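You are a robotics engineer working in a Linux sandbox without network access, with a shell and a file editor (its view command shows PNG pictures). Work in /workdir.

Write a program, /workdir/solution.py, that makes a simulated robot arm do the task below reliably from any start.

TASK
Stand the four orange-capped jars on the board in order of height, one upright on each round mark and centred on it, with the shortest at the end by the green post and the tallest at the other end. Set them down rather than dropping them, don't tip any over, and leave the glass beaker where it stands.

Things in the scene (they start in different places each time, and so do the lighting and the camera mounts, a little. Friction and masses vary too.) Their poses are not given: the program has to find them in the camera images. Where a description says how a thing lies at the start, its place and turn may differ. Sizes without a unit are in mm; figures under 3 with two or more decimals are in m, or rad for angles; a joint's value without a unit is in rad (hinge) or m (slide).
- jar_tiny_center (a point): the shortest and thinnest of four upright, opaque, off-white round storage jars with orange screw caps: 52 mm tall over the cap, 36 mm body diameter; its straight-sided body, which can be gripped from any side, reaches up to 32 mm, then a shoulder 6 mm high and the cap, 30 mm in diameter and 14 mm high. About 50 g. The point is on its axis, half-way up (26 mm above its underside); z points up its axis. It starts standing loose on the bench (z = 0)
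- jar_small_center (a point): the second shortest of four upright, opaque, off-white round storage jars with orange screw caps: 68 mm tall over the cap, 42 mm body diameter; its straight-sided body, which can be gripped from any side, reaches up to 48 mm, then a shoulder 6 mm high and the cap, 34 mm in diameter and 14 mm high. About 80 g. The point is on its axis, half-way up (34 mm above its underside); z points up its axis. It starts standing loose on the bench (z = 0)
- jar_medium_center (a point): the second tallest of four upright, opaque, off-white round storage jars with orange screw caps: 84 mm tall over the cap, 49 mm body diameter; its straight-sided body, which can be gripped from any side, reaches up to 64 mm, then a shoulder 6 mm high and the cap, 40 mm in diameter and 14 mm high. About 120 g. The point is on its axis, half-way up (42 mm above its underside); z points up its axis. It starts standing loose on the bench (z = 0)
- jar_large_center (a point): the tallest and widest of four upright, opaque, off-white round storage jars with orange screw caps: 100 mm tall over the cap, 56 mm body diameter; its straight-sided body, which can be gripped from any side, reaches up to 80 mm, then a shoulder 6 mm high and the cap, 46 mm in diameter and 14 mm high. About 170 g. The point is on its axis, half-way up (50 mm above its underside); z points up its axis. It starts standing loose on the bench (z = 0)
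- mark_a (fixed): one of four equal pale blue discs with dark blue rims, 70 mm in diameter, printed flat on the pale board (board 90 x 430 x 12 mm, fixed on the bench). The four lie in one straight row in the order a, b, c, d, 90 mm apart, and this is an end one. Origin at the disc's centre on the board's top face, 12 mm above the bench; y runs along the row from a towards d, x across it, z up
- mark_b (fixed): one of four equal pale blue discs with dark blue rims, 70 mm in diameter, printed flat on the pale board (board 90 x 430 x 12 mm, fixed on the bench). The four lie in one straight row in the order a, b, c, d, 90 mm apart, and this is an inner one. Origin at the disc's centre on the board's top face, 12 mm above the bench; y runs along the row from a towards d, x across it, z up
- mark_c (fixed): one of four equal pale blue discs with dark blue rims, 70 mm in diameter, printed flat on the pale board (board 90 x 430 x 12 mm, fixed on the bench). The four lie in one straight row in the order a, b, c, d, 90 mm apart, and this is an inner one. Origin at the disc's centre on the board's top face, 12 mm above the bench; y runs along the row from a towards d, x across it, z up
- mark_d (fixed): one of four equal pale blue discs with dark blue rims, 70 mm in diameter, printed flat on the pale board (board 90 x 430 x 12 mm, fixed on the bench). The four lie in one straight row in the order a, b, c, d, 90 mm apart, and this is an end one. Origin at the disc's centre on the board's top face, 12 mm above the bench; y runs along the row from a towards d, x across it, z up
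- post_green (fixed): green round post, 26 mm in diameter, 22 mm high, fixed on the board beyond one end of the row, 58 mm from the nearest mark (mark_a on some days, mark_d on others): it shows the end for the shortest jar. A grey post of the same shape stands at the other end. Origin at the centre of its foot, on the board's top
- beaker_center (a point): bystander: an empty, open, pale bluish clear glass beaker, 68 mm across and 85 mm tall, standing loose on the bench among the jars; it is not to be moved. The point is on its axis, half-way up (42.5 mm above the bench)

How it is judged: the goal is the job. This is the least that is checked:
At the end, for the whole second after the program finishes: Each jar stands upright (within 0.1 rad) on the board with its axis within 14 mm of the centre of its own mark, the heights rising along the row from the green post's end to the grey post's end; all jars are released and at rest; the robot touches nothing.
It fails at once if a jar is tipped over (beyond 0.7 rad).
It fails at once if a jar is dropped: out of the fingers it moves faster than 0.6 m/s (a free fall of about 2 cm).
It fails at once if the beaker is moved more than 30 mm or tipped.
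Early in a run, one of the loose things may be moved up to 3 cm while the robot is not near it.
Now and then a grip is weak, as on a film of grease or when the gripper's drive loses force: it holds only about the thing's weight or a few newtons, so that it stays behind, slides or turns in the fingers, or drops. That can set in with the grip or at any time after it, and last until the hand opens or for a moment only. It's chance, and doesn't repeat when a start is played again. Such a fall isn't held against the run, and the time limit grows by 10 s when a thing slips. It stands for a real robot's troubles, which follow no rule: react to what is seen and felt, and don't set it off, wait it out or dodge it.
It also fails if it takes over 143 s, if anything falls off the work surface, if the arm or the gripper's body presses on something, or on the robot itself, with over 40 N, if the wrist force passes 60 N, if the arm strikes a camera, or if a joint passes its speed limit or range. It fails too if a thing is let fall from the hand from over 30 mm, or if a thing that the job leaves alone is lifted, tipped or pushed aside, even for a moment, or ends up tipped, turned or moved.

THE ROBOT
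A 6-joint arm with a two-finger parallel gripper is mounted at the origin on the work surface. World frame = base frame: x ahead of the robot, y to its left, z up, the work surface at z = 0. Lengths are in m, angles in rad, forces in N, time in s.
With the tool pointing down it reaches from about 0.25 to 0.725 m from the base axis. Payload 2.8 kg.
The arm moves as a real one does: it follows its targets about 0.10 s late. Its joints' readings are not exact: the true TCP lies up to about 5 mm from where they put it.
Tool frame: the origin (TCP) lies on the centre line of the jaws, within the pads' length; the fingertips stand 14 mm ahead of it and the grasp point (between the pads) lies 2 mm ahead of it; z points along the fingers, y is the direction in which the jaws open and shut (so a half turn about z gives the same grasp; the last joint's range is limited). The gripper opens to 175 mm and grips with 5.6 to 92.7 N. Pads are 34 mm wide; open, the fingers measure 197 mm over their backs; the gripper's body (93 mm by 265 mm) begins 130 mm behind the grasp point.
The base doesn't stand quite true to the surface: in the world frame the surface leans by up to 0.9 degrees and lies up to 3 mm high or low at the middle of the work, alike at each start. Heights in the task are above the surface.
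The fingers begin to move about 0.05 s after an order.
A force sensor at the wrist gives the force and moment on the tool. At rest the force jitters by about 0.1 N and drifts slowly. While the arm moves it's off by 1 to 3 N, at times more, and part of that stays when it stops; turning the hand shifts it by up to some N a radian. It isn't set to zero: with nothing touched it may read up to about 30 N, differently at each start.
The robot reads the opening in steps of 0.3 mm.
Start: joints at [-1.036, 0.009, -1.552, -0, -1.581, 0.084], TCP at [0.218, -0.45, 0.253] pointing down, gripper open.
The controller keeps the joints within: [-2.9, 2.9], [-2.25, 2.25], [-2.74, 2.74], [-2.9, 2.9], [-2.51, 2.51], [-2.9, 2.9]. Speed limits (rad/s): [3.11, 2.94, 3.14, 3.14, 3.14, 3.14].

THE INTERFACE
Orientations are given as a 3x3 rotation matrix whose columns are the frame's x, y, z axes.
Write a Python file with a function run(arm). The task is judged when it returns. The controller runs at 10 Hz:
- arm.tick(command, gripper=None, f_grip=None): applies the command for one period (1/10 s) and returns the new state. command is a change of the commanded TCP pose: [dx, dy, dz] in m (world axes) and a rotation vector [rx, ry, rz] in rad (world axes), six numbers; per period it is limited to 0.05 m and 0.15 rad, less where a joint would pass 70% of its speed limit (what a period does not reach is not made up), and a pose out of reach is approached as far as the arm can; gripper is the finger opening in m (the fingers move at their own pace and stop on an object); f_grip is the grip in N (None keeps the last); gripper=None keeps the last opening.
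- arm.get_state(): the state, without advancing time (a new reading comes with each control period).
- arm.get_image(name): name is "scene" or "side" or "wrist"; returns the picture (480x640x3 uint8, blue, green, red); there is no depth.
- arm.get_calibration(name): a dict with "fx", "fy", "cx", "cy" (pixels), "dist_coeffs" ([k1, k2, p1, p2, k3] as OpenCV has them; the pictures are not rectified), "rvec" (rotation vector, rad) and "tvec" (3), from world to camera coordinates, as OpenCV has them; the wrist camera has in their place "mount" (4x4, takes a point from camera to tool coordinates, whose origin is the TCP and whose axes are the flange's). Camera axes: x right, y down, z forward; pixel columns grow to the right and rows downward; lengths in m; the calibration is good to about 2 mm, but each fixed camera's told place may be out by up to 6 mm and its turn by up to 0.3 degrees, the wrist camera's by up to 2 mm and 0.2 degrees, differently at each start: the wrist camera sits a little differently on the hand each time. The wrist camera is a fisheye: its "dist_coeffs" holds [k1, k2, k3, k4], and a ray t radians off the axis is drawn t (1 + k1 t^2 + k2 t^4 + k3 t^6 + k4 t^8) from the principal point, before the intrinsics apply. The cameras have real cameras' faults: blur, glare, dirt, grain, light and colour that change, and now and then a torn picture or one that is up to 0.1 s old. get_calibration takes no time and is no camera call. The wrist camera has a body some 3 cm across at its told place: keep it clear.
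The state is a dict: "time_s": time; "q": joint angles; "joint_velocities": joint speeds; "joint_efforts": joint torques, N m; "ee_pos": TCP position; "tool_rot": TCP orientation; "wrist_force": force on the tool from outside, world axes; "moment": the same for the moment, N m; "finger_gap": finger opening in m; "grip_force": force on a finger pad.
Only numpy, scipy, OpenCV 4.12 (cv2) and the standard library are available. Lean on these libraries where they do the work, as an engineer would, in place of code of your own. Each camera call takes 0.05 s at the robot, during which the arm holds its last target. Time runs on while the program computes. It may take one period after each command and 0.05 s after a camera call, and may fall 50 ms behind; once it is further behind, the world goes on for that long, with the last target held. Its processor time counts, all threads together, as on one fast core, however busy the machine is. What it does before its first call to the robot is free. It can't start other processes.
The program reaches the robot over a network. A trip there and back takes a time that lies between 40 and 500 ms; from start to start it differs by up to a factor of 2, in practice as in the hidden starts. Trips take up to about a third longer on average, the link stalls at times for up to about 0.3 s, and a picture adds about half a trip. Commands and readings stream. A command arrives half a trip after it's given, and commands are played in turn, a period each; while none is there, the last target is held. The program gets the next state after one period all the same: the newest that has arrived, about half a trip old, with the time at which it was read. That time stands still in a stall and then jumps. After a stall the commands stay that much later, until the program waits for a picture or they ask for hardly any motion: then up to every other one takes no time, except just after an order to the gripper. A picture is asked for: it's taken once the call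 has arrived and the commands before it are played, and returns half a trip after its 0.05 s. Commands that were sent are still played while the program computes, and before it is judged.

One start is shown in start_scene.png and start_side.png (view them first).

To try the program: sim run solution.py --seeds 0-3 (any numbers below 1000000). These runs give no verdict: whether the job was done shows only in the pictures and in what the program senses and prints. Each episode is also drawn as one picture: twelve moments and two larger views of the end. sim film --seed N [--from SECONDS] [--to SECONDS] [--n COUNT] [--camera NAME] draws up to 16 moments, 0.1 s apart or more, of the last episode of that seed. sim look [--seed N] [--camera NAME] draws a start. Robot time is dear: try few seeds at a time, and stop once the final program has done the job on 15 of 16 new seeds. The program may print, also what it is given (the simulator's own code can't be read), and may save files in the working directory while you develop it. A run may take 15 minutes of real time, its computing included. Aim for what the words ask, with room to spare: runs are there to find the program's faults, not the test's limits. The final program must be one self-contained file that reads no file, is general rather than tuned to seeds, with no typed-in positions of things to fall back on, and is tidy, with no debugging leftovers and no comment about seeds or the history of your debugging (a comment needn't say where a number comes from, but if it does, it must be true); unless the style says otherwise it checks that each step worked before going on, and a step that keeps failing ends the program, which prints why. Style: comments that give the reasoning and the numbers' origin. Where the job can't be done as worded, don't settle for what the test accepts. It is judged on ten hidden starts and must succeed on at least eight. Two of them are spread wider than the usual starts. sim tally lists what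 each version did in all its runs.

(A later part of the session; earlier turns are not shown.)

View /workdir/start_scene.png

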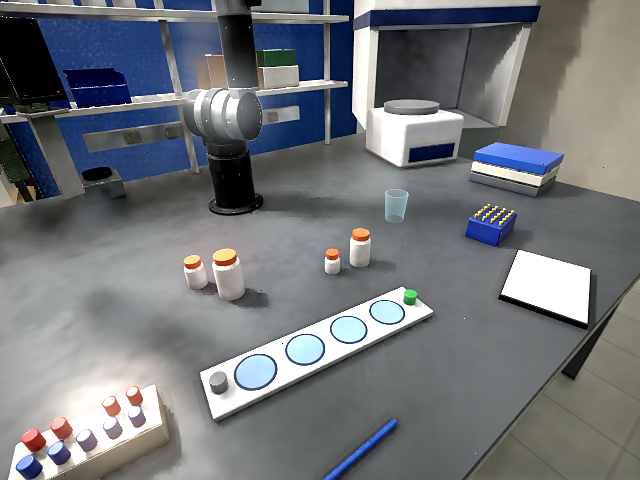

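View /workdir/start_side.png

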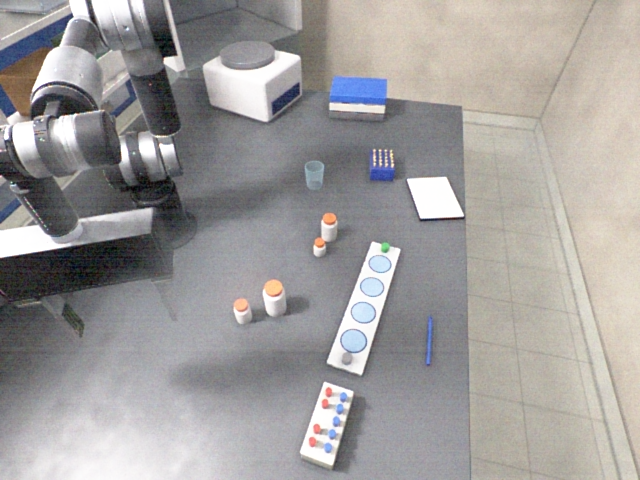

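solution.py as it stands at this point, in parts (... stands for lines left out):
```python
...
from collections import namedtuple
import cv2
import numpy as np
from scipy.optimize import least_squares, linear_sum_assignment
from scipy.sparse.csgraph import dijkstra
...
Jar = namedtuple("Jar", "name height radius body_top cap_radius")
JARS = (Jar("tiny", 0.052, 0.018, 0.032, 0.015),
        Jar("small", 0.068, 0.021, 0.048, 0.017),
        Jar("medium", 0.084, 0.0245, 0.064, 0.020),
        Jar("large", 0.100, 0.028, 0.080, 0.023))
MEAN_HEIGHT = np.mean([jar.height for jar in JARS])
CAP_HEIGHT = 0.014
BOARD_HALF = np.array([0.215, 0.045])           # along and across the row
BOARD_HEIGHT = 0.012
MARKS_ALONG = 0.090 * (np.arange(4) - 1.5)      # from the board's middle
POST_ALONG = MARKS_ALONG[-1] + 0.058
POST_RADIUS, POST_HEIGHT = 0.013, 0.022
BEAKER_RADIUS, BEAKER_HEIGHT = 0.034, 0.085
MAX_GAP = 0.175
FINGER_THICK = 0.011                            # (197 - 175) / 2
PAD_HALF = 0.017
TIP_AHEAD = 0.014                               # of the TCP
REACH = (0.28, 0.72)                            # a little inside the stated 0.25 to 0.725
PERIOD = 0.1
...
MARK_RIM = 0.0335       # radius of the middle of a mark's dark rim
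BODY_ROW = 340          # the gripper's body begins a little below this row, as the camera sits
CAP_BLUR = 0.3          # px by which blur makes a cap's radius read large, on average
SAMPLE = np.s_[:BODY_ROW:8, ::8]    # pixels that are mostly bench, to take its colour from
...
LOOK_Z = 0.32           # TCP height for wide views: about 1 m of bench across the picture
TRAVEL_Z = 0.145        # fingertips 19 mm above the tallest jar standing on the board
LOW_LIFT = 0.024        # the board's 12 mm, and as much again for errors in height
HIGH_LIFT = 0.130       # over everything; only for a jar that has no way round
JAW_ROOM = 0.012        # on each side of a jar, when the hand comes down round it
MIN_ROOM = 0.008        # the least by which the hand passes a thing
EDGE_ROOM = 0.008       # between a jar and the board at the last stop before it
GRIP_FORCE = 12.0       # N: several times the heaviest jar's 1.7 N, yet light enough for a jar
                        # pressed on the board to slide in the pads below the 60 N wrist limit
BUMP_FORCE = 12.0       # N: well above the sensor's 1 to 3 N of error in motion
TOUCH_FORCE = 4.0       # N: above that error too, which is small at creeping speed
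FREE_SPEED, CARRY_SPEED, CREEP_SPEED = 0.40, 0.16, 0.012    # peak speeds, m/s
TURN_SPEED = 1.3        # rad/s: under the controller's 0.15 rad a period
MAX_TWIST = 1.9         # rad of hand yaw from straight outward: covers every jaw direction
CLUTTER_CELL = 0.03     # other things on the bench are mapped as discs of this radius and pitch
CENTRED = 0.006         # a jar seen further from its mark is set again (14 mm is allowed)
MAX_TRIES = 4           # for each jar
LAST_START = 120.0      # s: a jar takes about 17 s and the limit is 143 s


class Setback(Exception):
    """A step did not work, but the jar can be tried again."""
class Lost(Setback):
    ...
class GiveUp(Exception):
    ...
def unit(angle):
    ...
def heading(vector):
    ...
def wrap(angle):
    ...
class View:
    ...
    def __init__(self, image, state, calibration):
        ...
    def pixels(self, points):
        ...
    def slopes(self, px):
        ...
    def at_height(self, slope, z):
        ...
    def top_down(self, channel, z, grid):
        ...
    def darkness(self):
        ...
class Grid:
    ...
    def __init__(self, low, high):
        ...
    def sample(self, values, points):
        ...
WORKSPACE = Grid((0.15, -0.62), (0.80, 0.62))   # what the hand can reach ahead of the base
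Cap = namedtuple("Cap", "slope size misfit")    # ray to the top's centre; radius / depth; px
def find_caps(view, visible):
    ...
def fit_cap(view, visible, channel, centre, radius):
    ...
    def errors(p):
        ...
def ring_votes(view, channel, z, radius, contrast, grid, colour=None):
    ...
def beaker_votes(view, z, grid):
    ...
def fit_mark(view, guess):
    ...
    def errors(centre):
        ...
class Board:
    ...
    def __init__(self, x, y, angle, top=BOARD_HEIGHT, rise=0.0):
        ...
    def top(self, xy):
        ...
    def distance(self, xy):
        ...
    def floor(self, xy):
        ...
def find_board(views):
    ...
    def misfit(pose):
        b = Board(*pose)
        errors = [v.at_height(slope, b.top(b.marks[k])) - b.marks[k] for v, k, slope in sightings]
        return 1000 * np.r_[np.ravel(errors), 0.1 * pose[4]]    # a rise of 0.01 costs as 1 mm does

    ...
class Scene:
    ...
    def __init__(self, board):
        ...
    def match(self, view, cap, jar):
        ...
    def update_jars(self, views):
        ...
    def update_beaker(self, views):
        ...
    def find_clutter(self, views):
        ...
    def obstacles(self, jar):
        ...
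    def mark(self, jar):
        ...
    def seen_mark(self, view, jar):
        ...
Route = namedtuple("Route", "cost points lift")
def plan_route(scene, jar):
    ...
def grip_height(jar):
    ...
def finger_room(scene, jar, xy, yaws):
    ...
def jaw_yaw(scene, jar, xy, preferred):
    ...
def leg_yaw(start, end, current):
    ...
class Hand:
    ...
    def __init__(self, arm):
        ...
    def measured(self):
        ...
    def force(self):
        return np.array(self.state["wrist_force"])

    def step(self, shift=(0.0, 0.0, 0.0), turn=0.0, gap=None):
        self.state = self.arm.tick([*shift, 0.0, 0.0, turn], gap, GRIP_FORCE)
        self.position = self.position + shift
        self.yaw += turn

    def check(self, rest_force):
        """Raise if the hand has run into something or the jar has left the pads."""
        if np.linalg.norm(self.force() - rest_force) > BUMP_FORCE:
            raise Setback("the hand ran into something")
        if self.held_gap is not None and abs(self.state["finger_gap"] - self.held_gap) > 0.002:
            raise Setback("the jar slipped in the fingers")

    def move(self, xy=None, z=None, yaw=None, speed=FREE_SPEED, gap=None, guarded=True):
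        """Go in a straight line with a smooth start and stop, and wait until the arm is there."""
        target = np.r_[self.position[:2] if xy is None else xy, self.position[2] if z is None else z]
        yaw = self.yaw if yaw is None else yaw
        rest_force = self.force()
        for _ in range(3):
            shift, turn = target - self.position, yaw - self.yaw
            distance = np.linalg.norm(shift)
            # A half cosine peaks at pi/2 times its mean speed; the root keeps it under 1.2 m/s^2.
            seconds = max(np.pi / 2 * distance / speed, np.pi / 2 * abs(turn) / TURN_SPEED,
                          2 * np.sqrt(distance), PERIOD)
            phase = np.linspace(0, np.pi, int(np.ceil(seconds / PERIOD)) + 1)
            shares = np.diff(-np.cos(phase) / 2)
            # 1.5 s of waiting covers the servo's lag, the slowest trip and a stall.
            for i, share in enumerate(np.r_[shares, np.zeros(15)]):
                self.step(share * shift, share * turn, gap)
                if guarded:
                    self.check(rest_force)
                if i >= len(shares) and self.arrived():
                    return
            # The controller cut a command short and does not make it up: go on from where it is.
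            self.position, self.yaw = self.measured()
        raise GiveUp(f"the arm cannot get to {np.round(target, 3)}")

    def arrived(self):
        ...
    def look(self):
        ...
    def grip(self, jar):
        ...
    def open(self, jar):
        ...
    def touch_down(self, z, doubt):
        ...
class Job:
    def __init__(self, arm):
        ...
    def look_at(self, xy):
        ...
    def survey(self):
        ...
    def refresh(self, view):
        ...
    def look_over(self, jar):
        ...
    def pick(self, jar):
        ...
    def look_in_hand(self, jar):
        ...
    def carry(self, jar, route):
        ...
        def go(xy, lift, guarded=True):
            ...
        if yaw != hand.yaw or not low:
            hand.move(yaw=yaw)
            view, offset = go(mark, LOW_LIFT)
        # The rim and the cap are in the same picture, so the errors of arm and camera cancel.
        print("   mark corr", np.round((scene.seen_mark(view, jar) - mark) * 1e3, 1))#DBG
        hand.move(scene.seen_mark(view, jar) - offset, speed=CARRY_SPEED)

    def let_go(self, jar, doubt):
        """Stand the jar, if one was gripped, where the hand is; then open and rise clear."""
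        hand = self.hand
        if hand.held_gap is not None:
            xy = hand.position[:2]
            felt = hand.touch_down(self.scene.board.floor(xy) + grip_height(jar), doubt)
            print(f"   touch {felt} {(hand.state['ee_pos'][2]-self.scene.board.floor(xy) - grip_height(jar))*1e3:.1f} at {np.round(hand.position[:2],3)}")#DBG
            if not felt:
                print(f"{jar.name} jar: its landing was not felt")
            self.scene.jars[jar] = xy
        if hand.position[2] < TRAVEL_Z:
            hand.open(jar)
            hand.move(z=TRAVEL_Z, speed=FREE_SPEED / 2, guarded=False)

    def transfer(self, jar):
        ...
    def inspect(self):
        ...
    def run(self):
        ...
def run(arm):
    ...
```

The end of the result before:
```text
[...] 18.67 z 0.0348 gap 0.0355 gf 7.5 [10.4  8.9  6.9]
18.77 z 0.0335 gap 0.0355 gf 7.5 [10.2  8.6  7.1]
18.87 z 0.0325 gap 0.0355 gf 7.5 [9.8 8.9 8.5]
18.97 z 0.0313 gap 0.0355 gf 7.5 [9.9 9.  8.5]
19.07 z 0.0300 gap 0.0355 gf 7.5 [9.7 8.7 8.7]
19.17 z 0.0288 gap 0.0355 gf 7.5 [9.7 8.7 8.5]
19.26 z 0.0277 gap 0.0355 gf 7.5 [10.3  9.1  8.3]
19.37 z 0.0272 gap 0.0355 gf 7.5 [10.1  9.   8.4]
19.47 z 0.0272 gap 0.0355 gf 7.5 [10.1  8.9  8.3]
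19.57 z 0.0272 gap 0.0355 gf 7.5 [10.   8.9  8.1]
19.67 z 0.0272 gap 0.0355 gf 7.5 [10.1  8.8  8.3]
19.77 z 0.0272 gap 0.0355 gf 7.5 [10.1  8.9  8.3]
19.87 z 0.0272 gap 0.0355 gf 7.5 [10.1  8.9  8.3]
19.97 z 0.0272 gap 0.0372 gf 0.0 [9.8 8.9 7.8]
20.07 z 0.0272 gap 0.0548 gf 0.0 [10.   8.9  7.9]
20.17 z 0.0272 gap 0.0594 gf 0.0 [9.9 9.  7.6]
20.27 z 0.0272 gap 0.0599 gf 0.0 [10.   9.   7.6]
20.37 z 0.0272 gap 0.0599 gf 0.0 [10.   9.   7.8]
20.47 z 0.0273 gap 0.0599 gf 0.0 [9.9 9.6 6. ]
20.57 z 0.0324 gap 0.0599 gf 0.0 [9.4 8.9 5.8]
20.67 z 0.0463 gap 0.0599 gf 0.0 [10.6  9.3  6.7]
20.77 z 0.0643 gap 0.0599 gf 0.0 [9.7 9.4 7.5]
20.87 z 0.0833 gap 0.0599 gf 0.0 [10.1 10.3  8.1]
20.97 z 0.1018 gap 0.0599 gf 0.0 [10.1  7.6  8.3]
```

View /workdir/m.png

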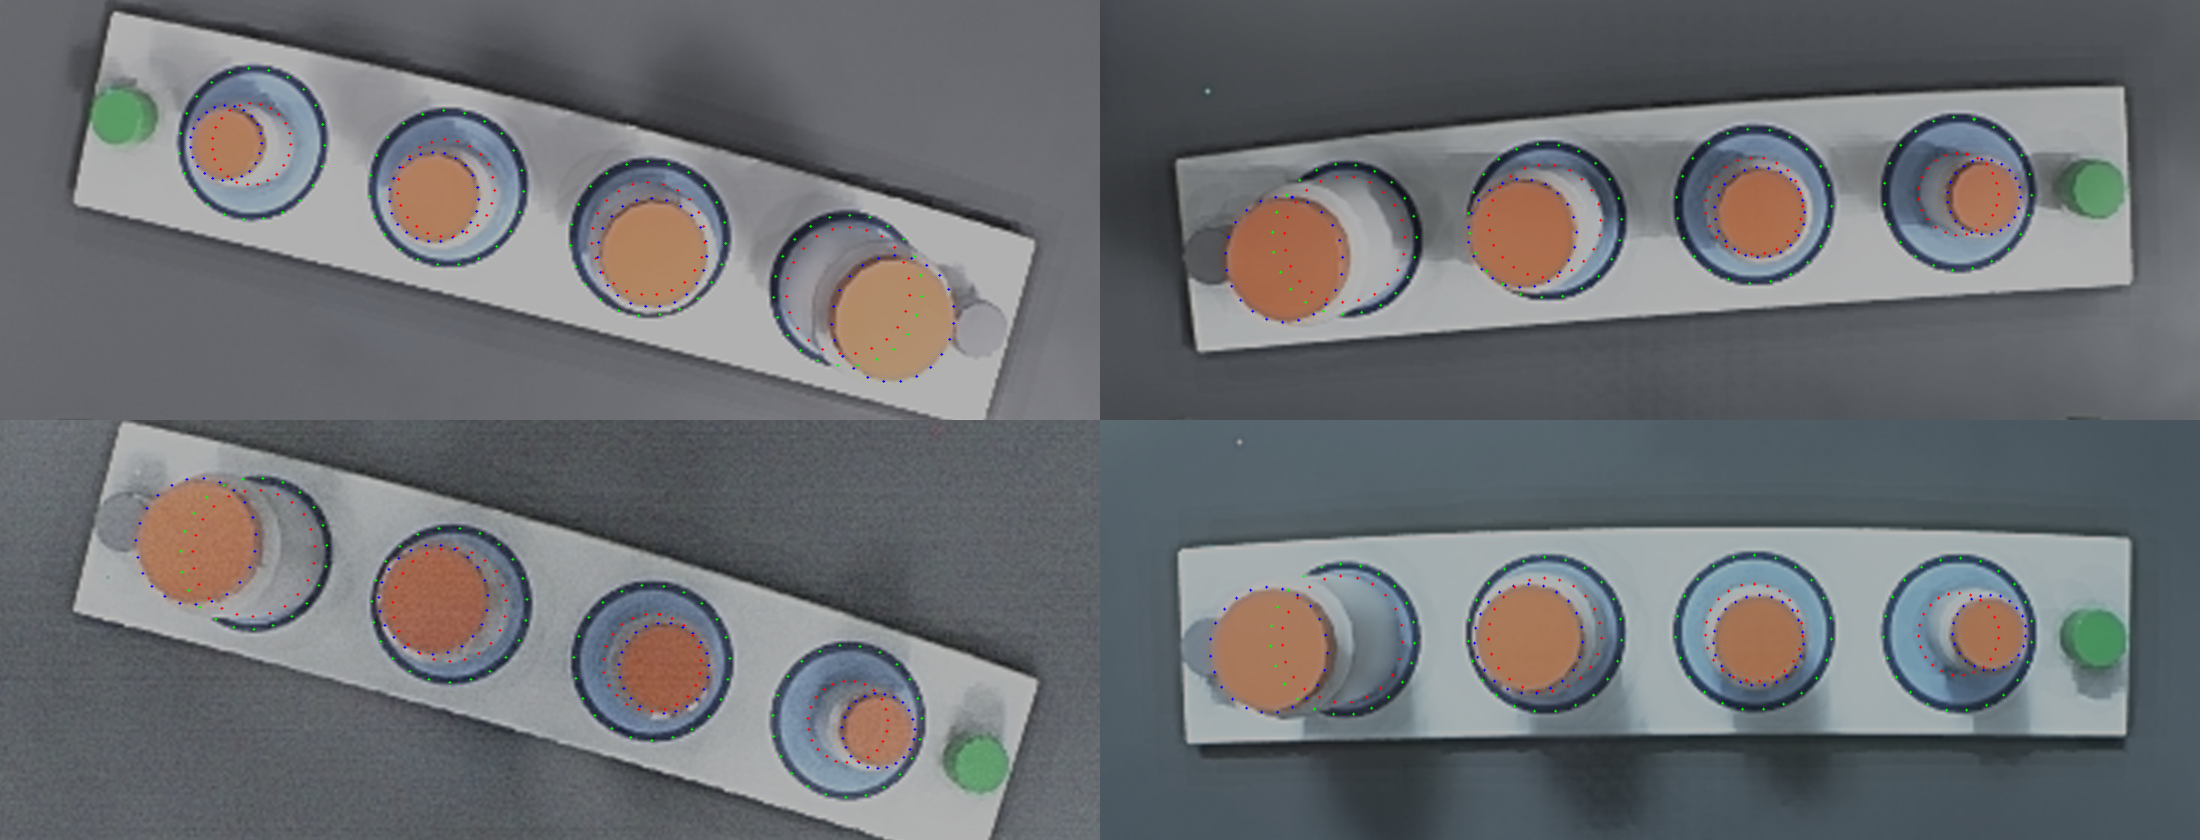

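```bash
cd /workdir; cat > t9.py <<'E'
from solution import *
import pickle,glob,time,sys
for f in sys.argv[1:]:
    D=pickle.load(open(f'data/r{f}.pkl','rb'))
    V=[View(im,s,D['cal']['wrist']) for n,im,s in D['im']]
    s=Scene(find_board(V[:3])); v=V[-1]; s.update_jars([v]); print(f, s.board.pose.round(4))
    L=[x[2] for x in D['log']]
    for j in JARS:
        st=[x for x in L if x['grip_force']>1 and abs(x['finger_gap']-2*j.radius)<.002][-1]; R=st['tool_rot'][:2,:2]
        hv=[w for w,x in zip(V,D['im']) if x[2]['time_s']<st['time_s']][-1]
        m=s.seen_mark(v,j); print('  ',j.name,'yaw %.2f'%heading(R[:,0]),'miss(tool)',((s.jars[j]-m)@R*1e3).round(1),'jar-tcp',((s.jars[j]-st['ee_pos'][:2])@R*1e3).round(1),'closeMark-wideMark',((s.seen_mark(hv,j)-m)@R*1e3).round(1),'tilt',(st['tool_rot'][2,:2]).round(3), 'view dir',((m-v.eye[:2])@R).round(2))
E
python3 t9.py 0.28442 0.29894 0.32726 0.32000 0.34461 0.33422
```

```text
0.28442 [ 0.6402 -0.0118 -1.8385  0.0086  0.0145]
   tiny yaw 1.45 miss(tool) [-3.2  1.3] jar-tcp [-2.6  1.8] closeMark-wideMark [ 0.9 -0.1] tilt [-0. -0.] view dir [ 0.14 -0.02]
   small yaw 0.73 miss(tool) [-2.1  1.5] jar-tcp [-1.2  1.9] closeMark-wideMark [-0.1 -0.6] tilt [0. 0.] view dir [ 0.02 -0.06]
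   medium yaw -1.63 miss(tool) [-3.4 -1.8] jar-tcp [-2.1 -1.6] closeMark-wideMark [-0.6  0.4] tilt [ 0.    -0.001] view dir [0.03 0.04]
   large yaw -1.84 miss(tool) [-5.3 -1.3] jar-tcp [-1.9 -0.8] closeMark-wideMark [-2.5  0.4] tilt [-0.    -0.001] view dir [0.13 0.04]
0.29894 [ 6.0810e-01  1.1580e-01  1.8364e+00  7.6000e-03 -1.6000e-03]
   tiny yaw -1.04 miss(tool) [-0.8 -1.7] jar-tcp [-0.6 -1.1] closeMark-wideMark [-1.   0.1] tilt [ 0.001 -0.001] view dir [0.11 0.06]
   small yaw -1.22 miss(tool) [-1.6 -1.9] jar-tcp [-1.7 -2. ] closeMark-wideMark [-0.9  0.9] tilt [ 0.    -0.001] view dir [0.03 0.04]
   medium yaw -1.33 miss(tool) [ 0.7 -1.3] jar-tcp [-0.2 -2.1] closeMark-wideMark [0.7 2. ] tilt [ 0.    -0.002] view dir [-0.06  0.03]
   large yaw 1.84 miss(tool) [-3.9  1.2] jar-tcp [-3.   2.7] closeMark-wideMark [ 0.1 -1.6] tilt [0.    0.001] view dir [ 0.15 -0.03]
0.32726 [ 0.6623  0.0918  1.43    0.0091 -0.0048]
   tiny yaw 0.93 miss(tool) [-0.3  1.3] jar-tcp [-0.9  1.3] closeMark-wideMark [1.5 0.6] tilt [0.001 0.002] view dir [-0.11  0.05]
   small yaw 0.62 miss(tool) [0.1 0.5] jar-tcp [-0.6  1.7] closeMark-wideMark [ 1.  -0.3] tilt [0.001 0.   ] view dir [-0.03  0.02]
   medium yaw 1.41 miss(tool) [-2.3  1.7] jar-tcp [-3.   1.6] closeMark-wideMark [1.3 0.7] tilt [0.001 0.001] view dir [ 0.05 -0.01]
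   large yaw 1.28 miss(tool) [-4.4  1.4] jar-tcp [-3.   2.1] closeMark-wideMark [ 0.5 -0. ] tilt [0.001 0.002] view dir [ 0.14 -0.03]
0.32000 [ 0.6555  0.0034  1.5836  0.0078 -0.011 ]
   tiny yaw 1.58 miss(tool) [-0.9  2.8] jar-tcp [0.3 0.5] closeMark-wideMark [1.2 1.3] tilt [-0.     0.002] view dir [-0.12 -0.02]
   small yaw -0.71 miss(tool) [-2.  -1.2] jar-tcp [-1.1  0.6] closeMark-wideMark [-0.8 -0.7] tilt [ 0.001 -0.001] view dir [0.01 0.04]
   medium yaw 1.58 miss(tool) [-3.1  1.7] jar-tcp [-1.3  0.3] closeMark-wideMark [0.5 0.9] tilt [-0.     0.001] view dir [ 0.06 -0.02]
   large yaw -1.42 miss(tool) [-0.9 -0.8] jar-tcp [-0.5 -0.6] closeMark-wideMark [-0.1  1.1] tilt [ 0.    -0.002] view dir [-0.15 -0.  ]
0.34461 [ 0.6333 -0.0654 -1.8364  0.0073  0.0066]
   tiny yaw 1.08 miss(tool) [-3.   1.7] jar-tcp [0.3 0.8] closeMark-wideMark [-2.4 -0.1] tilt [0.001 0.001] view dir [ 0.13 -0.07]
   small yaw -0.89 miss(tool) [ 0.2 -0.3] jar-tcp [-0.3 -0.8] closeMark-wideMark [-0.2  0.4] tilt [ 0.    -0.001] view dir [-0.06 -0.02]
   medium yaw 1.26 miss(tool) [-1.7  2.4] jar-tcp [0.7 0.6] closeMark-wideMark [-1.2  0.3] tilt [0.    0.002] view dir [-0.04 -0.03]
   large yaw 1.31 miss(tool) [-1.2  1.3] jar-tcp [0.9 0.2] closeMark-wideMark [-0.6  0.2] tilt [-0.     0.001] view dir [-0.13 -0.04]
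0.33422 [ 0.6586 -0.0151  4.9043  0.0068  0.0066]
   tiny yaw -1.21 miss(tool) [ 0.6 -1.2] jar-tcp [ 1.7 -2. ] closeMark-wideMark [-2.2  3. ] tilt [ 0.001 -0.001] view dir [-0.15 -0.01]
   small yaw -1.38 miss(tool) [ 0.5 -1.6] jar-tcp [ 2.  -2.3] closeMark-wideMark [-2.2  2.8] tilt [ 0.    -0.002] view dir [-0.06  0.01]
   medium yaw -1.23 miss(tool) [-0.4 -1. ] jar-tcp [ 1.2 -1.1] closeMark-wideMark [-2.6  2.1] tilt [ 0.001 -0.001] view dir [0.03 0.02]
   large yaw -1.26 miss(tool) [-2.2 -0.8] jar-tcp [ 1.3 -0.7] closeMark-wideMark [-4.2  1.9] tilt [ 0.001 -0.001] view dir [0.12 0.03]
```

```bash
cd /workdir; python3 - <<'E'
import pickle,numpy as np,glob,itertools
for f in sorted(glob.glob('data/r*')):
    D=pickle.load(open(f,'rb')); L=[x[2] for x in D['log']]
    o=[(round(s['time_s'],1),round(s['grip_force'],1)) for s in L if 0<s['grip_force']<11.5]
    dt=np.diff([s['time_s'] for s in L])
    print(f,o[:8],len(o),'stalls',int((dt==0).sum()))
E
```

```text
data/r0.28442.pkl [(13.3, 7.5), (13.4, 7.5), (13.5, 7.5), (13.6, 7.5), (13.7, 7.5), (13.8, 7.5), (14.1, 7.5), (14.2, 7.5)] 61 stalls 3
data/r0.29304.pkl [(57.1, 5.1)] 1 stalls 2
data/r0.29894.pkl [(73.0, 2.1)] 1 stalls 0
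data/r0.30059.pkl [(19.4, 0.1), (36.5, 0.0), (71.6, 0.0)] 3 stalls 3
data/r0.30643.pkl [(35.8, 1.4), (69.2, 2.5)] 2 stalls 0
data/r0.31131.pkl [(12.9, 1.8), (61.5, 7.2)] 2 stalls 3
data/r0.32000.pkl [(30.3, 0.9)] 1 stalls 4
data/r0.32478.pkl [(75.7, 0.1), (77.0, 2.1)] 2 stalls 6
data/r0.32726.pkl [] 0 stalls 4
data/r0.33075.pkl [(11.8, 10.8)] 1 stalls 0
data/r0.33422.pkl [(12.9, 0.0), (26.9, 0.1), (41.0, 0.1), (50.4, 0.0)] 4 stalls 1
data/r0.34461.pkl [] 0 stalls 1
```

```bash
cd /workdir; python3 - <<'E'
s=open('solution.py').read()
def rep(a,b):
    global s
    assert s.count(a)==1,(a,s.count(a)); s=s.replace(a,b)
rep("""        return 1000 * np.r_[np.ravel(errors), 0.1 * pose[4]]    # a rise of 0.01 costs as 1 mm does
""","""        # The lean is below 0.016 and the views tell it only to about 0.005: pull it towards level.
        return 1000 * np.r_[np.ravel(errors), 0.3 * pose[4]]
""")
rep("CENTRED = 0.006         # a jar seen further from its mark is set again (14 mm is allowed)","CENTRED = 0.007         # a jar seen further off is set again: half of the 14 mm allowed")
a=s.index("    def check(self"); b=s.index("        target = np.r_[self.position")
s=s[:a]+'''    def check(self, rest_force, weak_grip_ok):
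        """Raise if the hand has run into something or is losing its jar."""
        if np.linalg.norm(self.force() - rest_force) > BUMP_FORCE:
            raise Setback("the hand ran into something")
        if self.held_gap is None:
            return
        if abs(self.state["finger_gap"] - self.held_gap) > 0.002:
            raise Setback("its body has left the pads")
        if self.state["grip_force"] < 0.8 * GRIP_FORCE and not weak_grip_ok:
            raise Setback("the grip has gone weak")

    def move(self, xy=None, z=None, yaw=None, speed=FREE_SPEED, gap=None,
             guarded=True, weak_grip_ok=False):
        """Go in a straight line with a smooth start and stop, and wait until the arm is there."""
'''+s[b:]
rep("self.check(rest_force)","self.check(rest_force, weak_grip_ok)")
a=s.index("        def go(xy"); b=s.index("    def let_go")
s=s[:a]+'''        def go(xy, lift, **checks):
            z = scene.board.top(xy) - BOARD_HEIGHT + lift + grip_height(jar)
            hand.move(xy, z, speed=CARRY_SPEED, **checks)
            view, offset, seat = self.look_in_hand(jar)
            print(f"   t {hand.state['time_s']:.1f} seat {None if None in (seat, first_seat) else round((seat-first_seat)*1e3,1)} off {np.round(offset*1e3,1)} gf {hand.state['grip_force']:.1f}")#DBG
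            # 3 mm of seat is 6 mm of sinking: half of the room over the board.
            if first_seat is not None and (seat is None or abs(seat - first_seat) > 0.003):
                raise Setback("it has slipped in the fingers")
            return view, offset

        view, offset = go(hand.position[:2], route.lift)
        mark = route.points[-1]
        for start, end in zip(route.points, route.points[1:]):
            yaw = leg_yaw(start, end, hand.yaw)
            # A high leg is never broken off: there may be nowhere under it to stand the jar.
            if np.linalg.norm(end - start) > 0.02 and abs(yaw - hand.yaw) > 0.1:
                hand.move(yaw=yaw, guarded=low)
            try:
                # Once the jar is crossing the edge, its mark is the nearest safe place anyway.
                view, offset = go(end, route.lift, guarded=low, weak_grip_ok=end is mark)
            except Setback:
                self.leave_edge(jar, start, end)
                raise
        yaw, _ = jaw_yaw(scene, jar, mark, hand.yaw)
        if yaw != hand.yaw or not low:
            hand.move(yaw=yaw, guarded=False)
            view, offset = go(mark, LOW_LIFT, weak_grip_ok=True)
        # The rim and the cap are in the same picture, so the errors of arm and camera cancel.
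        print("   mark corr", np.round((scene.seen_mark(view, jar) - mark) * 1e3, 1))#DBG
        hand.move(scene.seen_mark(view, jar) - offset, speed=CARRY_SPEED, weak_grip_ok=True)

    def leave_edge(self, jar, start, end):
        """Back up along a broken-off leg until the jar's base is clear of the board's edge."""
        way = np.linspace(self.hand.position[:2], start, 100)
        distance = self.scene.board.distance(way)
        firm = (distance > jar.radius + EDGE_ROOM / 2) | (distance < -jar.radius / 2)
        self.hand.move(way[firm.argmax()], speed=CARRY_SPEED / 2, guarded=False)

'''+s[b:]
s=s.replace("leave_edge(self, jar, start, end)","leave_edge(self, jar, start)").replace("leave_edge(jar, start, end)","leave_edge(jar, start)")
open('solution.py','w').write(s)
E
cat > inj.txt <<'E'

# test harness: loosen the fingers by ~1 mm at chosen moments; hide the force drop (as with grease)
_Rec=Rec
class Rec(_Rec):
    grips=0; loose=None; held=False; way=0; n=0
    def fix(s,st):
        if s.loose and s.hide: st=dict(st,grip_force=12.0)
        return st
    def get_state(s): return s.fix(s.a.get_state())
    def tick(s,c,g=None,f=None):
        st=s.a.get_state()
        if s.held and g is not None and g>st['finger_gap']+.01: s.held=False; s.loose=None
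        if not s.held and st['grip_force']>11 and (g is None or g<st['finger_gap']): s.held=True; s.grips+=1; s.way=0
        if s.held and not s.loose and s.grips in PLAN:
            kind,s.hide=PLAN[s.grips]; s.way+=np.linalg.norm(c[:2])
            d=JOB[0].scene.board.distance(JOB[0].hand.position[:2])-st['finger_gap']/2
            if (kind=='lift' and c[2]>0) or (kind=='leg' and s.way>.02) or (kind=='edge' and d<0.006) or (kind=='over' and d<-.02):
                s.loose=st['finger_gap']+.0012; print('>>> loosen',kind,st['time_s'])
        if s.loose: g=s.loose
        return s.fix(_Rec.tick(s,c,g,f))
JOB=[]; _init=Job.__init__
def _i(self,arm): _init(self,arm); JOB.append(self)
Job.__init__=_i
E
(cat solution.py rec.txt inj.txt; echo "PLAN={1:('lift',True),2:('leg',False),4:('leg',True),6:('leg',True)}") > dev.py; sim run dev.py --seeds 13 | grep -v "mark corr"
(cat solution.py rec.txt inj.txt; echo "PLAN={1:('edge',True),3:('over',True),5:('edge',True)}") > dev.py; sim run dev.py --seeds 14| grep -v "mark corr"
(cat solution.py rec.txt; echo "plan_route=lambda sc,j: Route(100,[sc.jars[j],sc.mark(j)],HIGH_LIFT)") > dev.py; sim run dev.py --seeds 15| grep -v "mark corr"
```

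```text
seed 13: ran (65.24 s, 1.57 s of it while the program computed)
  peaks (forces smoothed over 0.04 s; joint_speed as a share of its limit): {'wrist_N': 53.51, 'joint_speed': 0.37}
  printed:
    board [0.6352, 0.0148, 4.9443, 0.0072, 0.0008] {'tiny': [0.473, 0.341], 'large': [0.47, -0.209], 'medium': [0.438, 0.143], 'small': [0.427, -0.002]} [ 0.406 -0.304] 12
    12.9 small gap 41.5 route 0.64 [[0.423, -0.002], [0.554, 0.037], [0.625, 0.059]] lift 0.024 beaker [ 0.405 -0.303]
    >>> loosen lift 13.1
       t 13.9 seat 10.5 off [-0.9 -8. ] gf 12.0
    small jar, at 13.9 s: it has slipped in the fingers
       touch False -5.5 at [ 0.423 -0.002]
    small jar: its landing was not felt
    25.6 medium gap 48.6 route 0.87 [[0.437, 0.144], [0.547, 0.053], [0.646, -0.029]] lift 0.024 beaker [ 0.404 -0.304]
       t 26.7 seat -0.1 off [ 1.9 -0.7] gf 12.0
    >>> loosen leg 27.0667
    medium jar, at 27.6 s: the grip has gone weak
       touch False -5.5 at [0.465 0.121]
    medium jar: its landing was not felt
    40.0 large gap 55.4 route 0.93 [[0.483, -0.228], [0.539, -0.172], [0.591, -0.149], [0.666, -0.117]] lift 0.024 beaker [ 0.404 -0.302]
       t 41.1 seat -0.0 off [-2.2 -0.6] gf 12.0
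       t 42.3 seat 0.1 off [-2.1 -0.6] gf 12.0
       t 44.2 seat 0.3 off [-1.9 -0. ] gf 12.0
       t 45.5 seat 1.2 off [-1.6 -0.9] gf 12.0
       touch True -0.1 at [ 0.664 -0.112]
    55.8 small gap 41.5 route 0.65 [[0.422, -0.002], [0.554, 0.037], [0.625, 0.059]] lift 0.024 beaker [ 0.405 -0.305]
       t 56.9 seat 0.1 off [-2.1  0.3] gf 12.0
    >>> loosen leg 57.225
       t 58.7 seat 11.6 off [-0.8 -9.4] gf 12.0
    small jar, at 58.9 s: it has slipped in the fingers
       touch True -1.0 at [0.554 0.037]
    Stopped: the fingers do not open
    data/r0.29934.pkl
seed 13 drawn, picture: /workdir/pics/film_20_13.png
1 run
seed 14: ran (43.37 s, 2.72 s of it while the program computed)
  peaks (forces smoothed over 0.04 s; joint_speed as a share of its limit): {'wrist_N': 55.9, 'joint_speed': 0.37}
  printed:
    board [0.6093, -0.0263, 1.7773, 0.009, -0.0017] {'large': [0.437, 0.267], 'tiny': [0.507, -0.363], 'medium': [0.494, -0.065], 'small': [0.424, 0.177]} [ 0.45  -0.204] 16
    12.8 medium gap 48.6 route 0.60 [[0.493, -0.065], [0.532, -0.035], [0.6, 0.018]] lift 0.024 beaker [ 0.448 -0.202]
       t 13.8 seat -0.6 off [-1.1 -1. ] gf 12.0
       t 14.8 seat 0.0 off [-0.8 -0.9] gf 12.0
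    >>> loosen edge 14.8583
    medium jar, at 16.1 s: the hand ran into something
       touch False -5.5 at [0.583 0.005]
    medium jar: its landing was not felt
    medium jar, at 24.7 s: it is not where it was seen
    Stopped: cannot find all four jars standing upright
    data/r0.33070.pkl
seed 14 drawn, picture: /workdir/pics/film_21_14.png
1 run
seed 15: ran (73.97 s, 2.81 s of it while the program computed)
  peaks (forces smoothed over 0.04 s; joint_speed as a share of its limit): {'wrist_N': 15.77, 'joint_speed': 0.45}
  printed:
    board [0.684, -0.0326, 4.7526, 0.0111, 0.0012] {'tiny': [0.535, -0.059], 'small': [0.541, 0.353], 'medium': [0.53, 0.026], 'large': [0.424, 0.091]} [ 0.462 -0.31 ] 16
    13.0 tiny gap 35.5 route 100.00 [[0.535, -0.061], [0.679, 0.102]] lift 0.13 beaker [ 0.462 -0.31 ]
       t 14.8 seat 0.3 off [0.9 0.7] gf 12.0
       t 17.4 seat 1.2 off [1.1 0.6] gf 12.0
       t 19.6 seat 1.0 off [1.  0.3] gf 12.0
       touch True -0.5 at [0.679 0.102]
    28.9 small gap 41.5 route 100.00 [[0.542, 0.355], [0.682, 0.012]] lift 0.13 beaker [ 0.462 -0.31 ]
       t 30.8 seat 0.2 off [1.1 1.4] gf 12.0
       t 34.8 seat 0.3 off [1.1 1.4] gf 12.0
       t 36.5 seat 0.2 off [0.8 1.5] gf 12.0
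       touch True 2.3 at [0.682 0.012]
    45.1 medium gap 48.6 route 100.00 [[0.528, 0.027], [0.686, -0.078]] lift 0.13 beaker [ 0.461 -0.309]
       t 47.0 seat 0.4 off [-0.4  1.3] gf 12.0
       t 49.4 seat 0.1 off [-0.7  0.9] gf 12.0
       t 51.1 seat 0.5 off [-0.5  1.4] gf 12.0
       touch True 0.7 at [ 0.686 -0.078]
    59.7 large gap 55.7 route 100.00 [[0.426, 0.09], [0.689, -0.168]] lift 0.13 beaker [ 0.462 -0.308]
       t 61.5 seat 0.4 off [-0.1  1.5] gf 12.0
       t 65.7 seat 0.4 off [-0.1  1.5] gf 12.0
       t 67.9 seat 0.3 off [-0.6  1.6] gf 12.0
       touch True 1.1 at [ 0.69  -0.168]
    Off centre (mm): tiny 1.9, small 3.4, medium 1.2, large 1.4
    Done: the four jars stand on their marks.
    data/r0.33929.pkl
seed 15 drawn, picture: /workdir/pics/film_22_15.png
1 run
```

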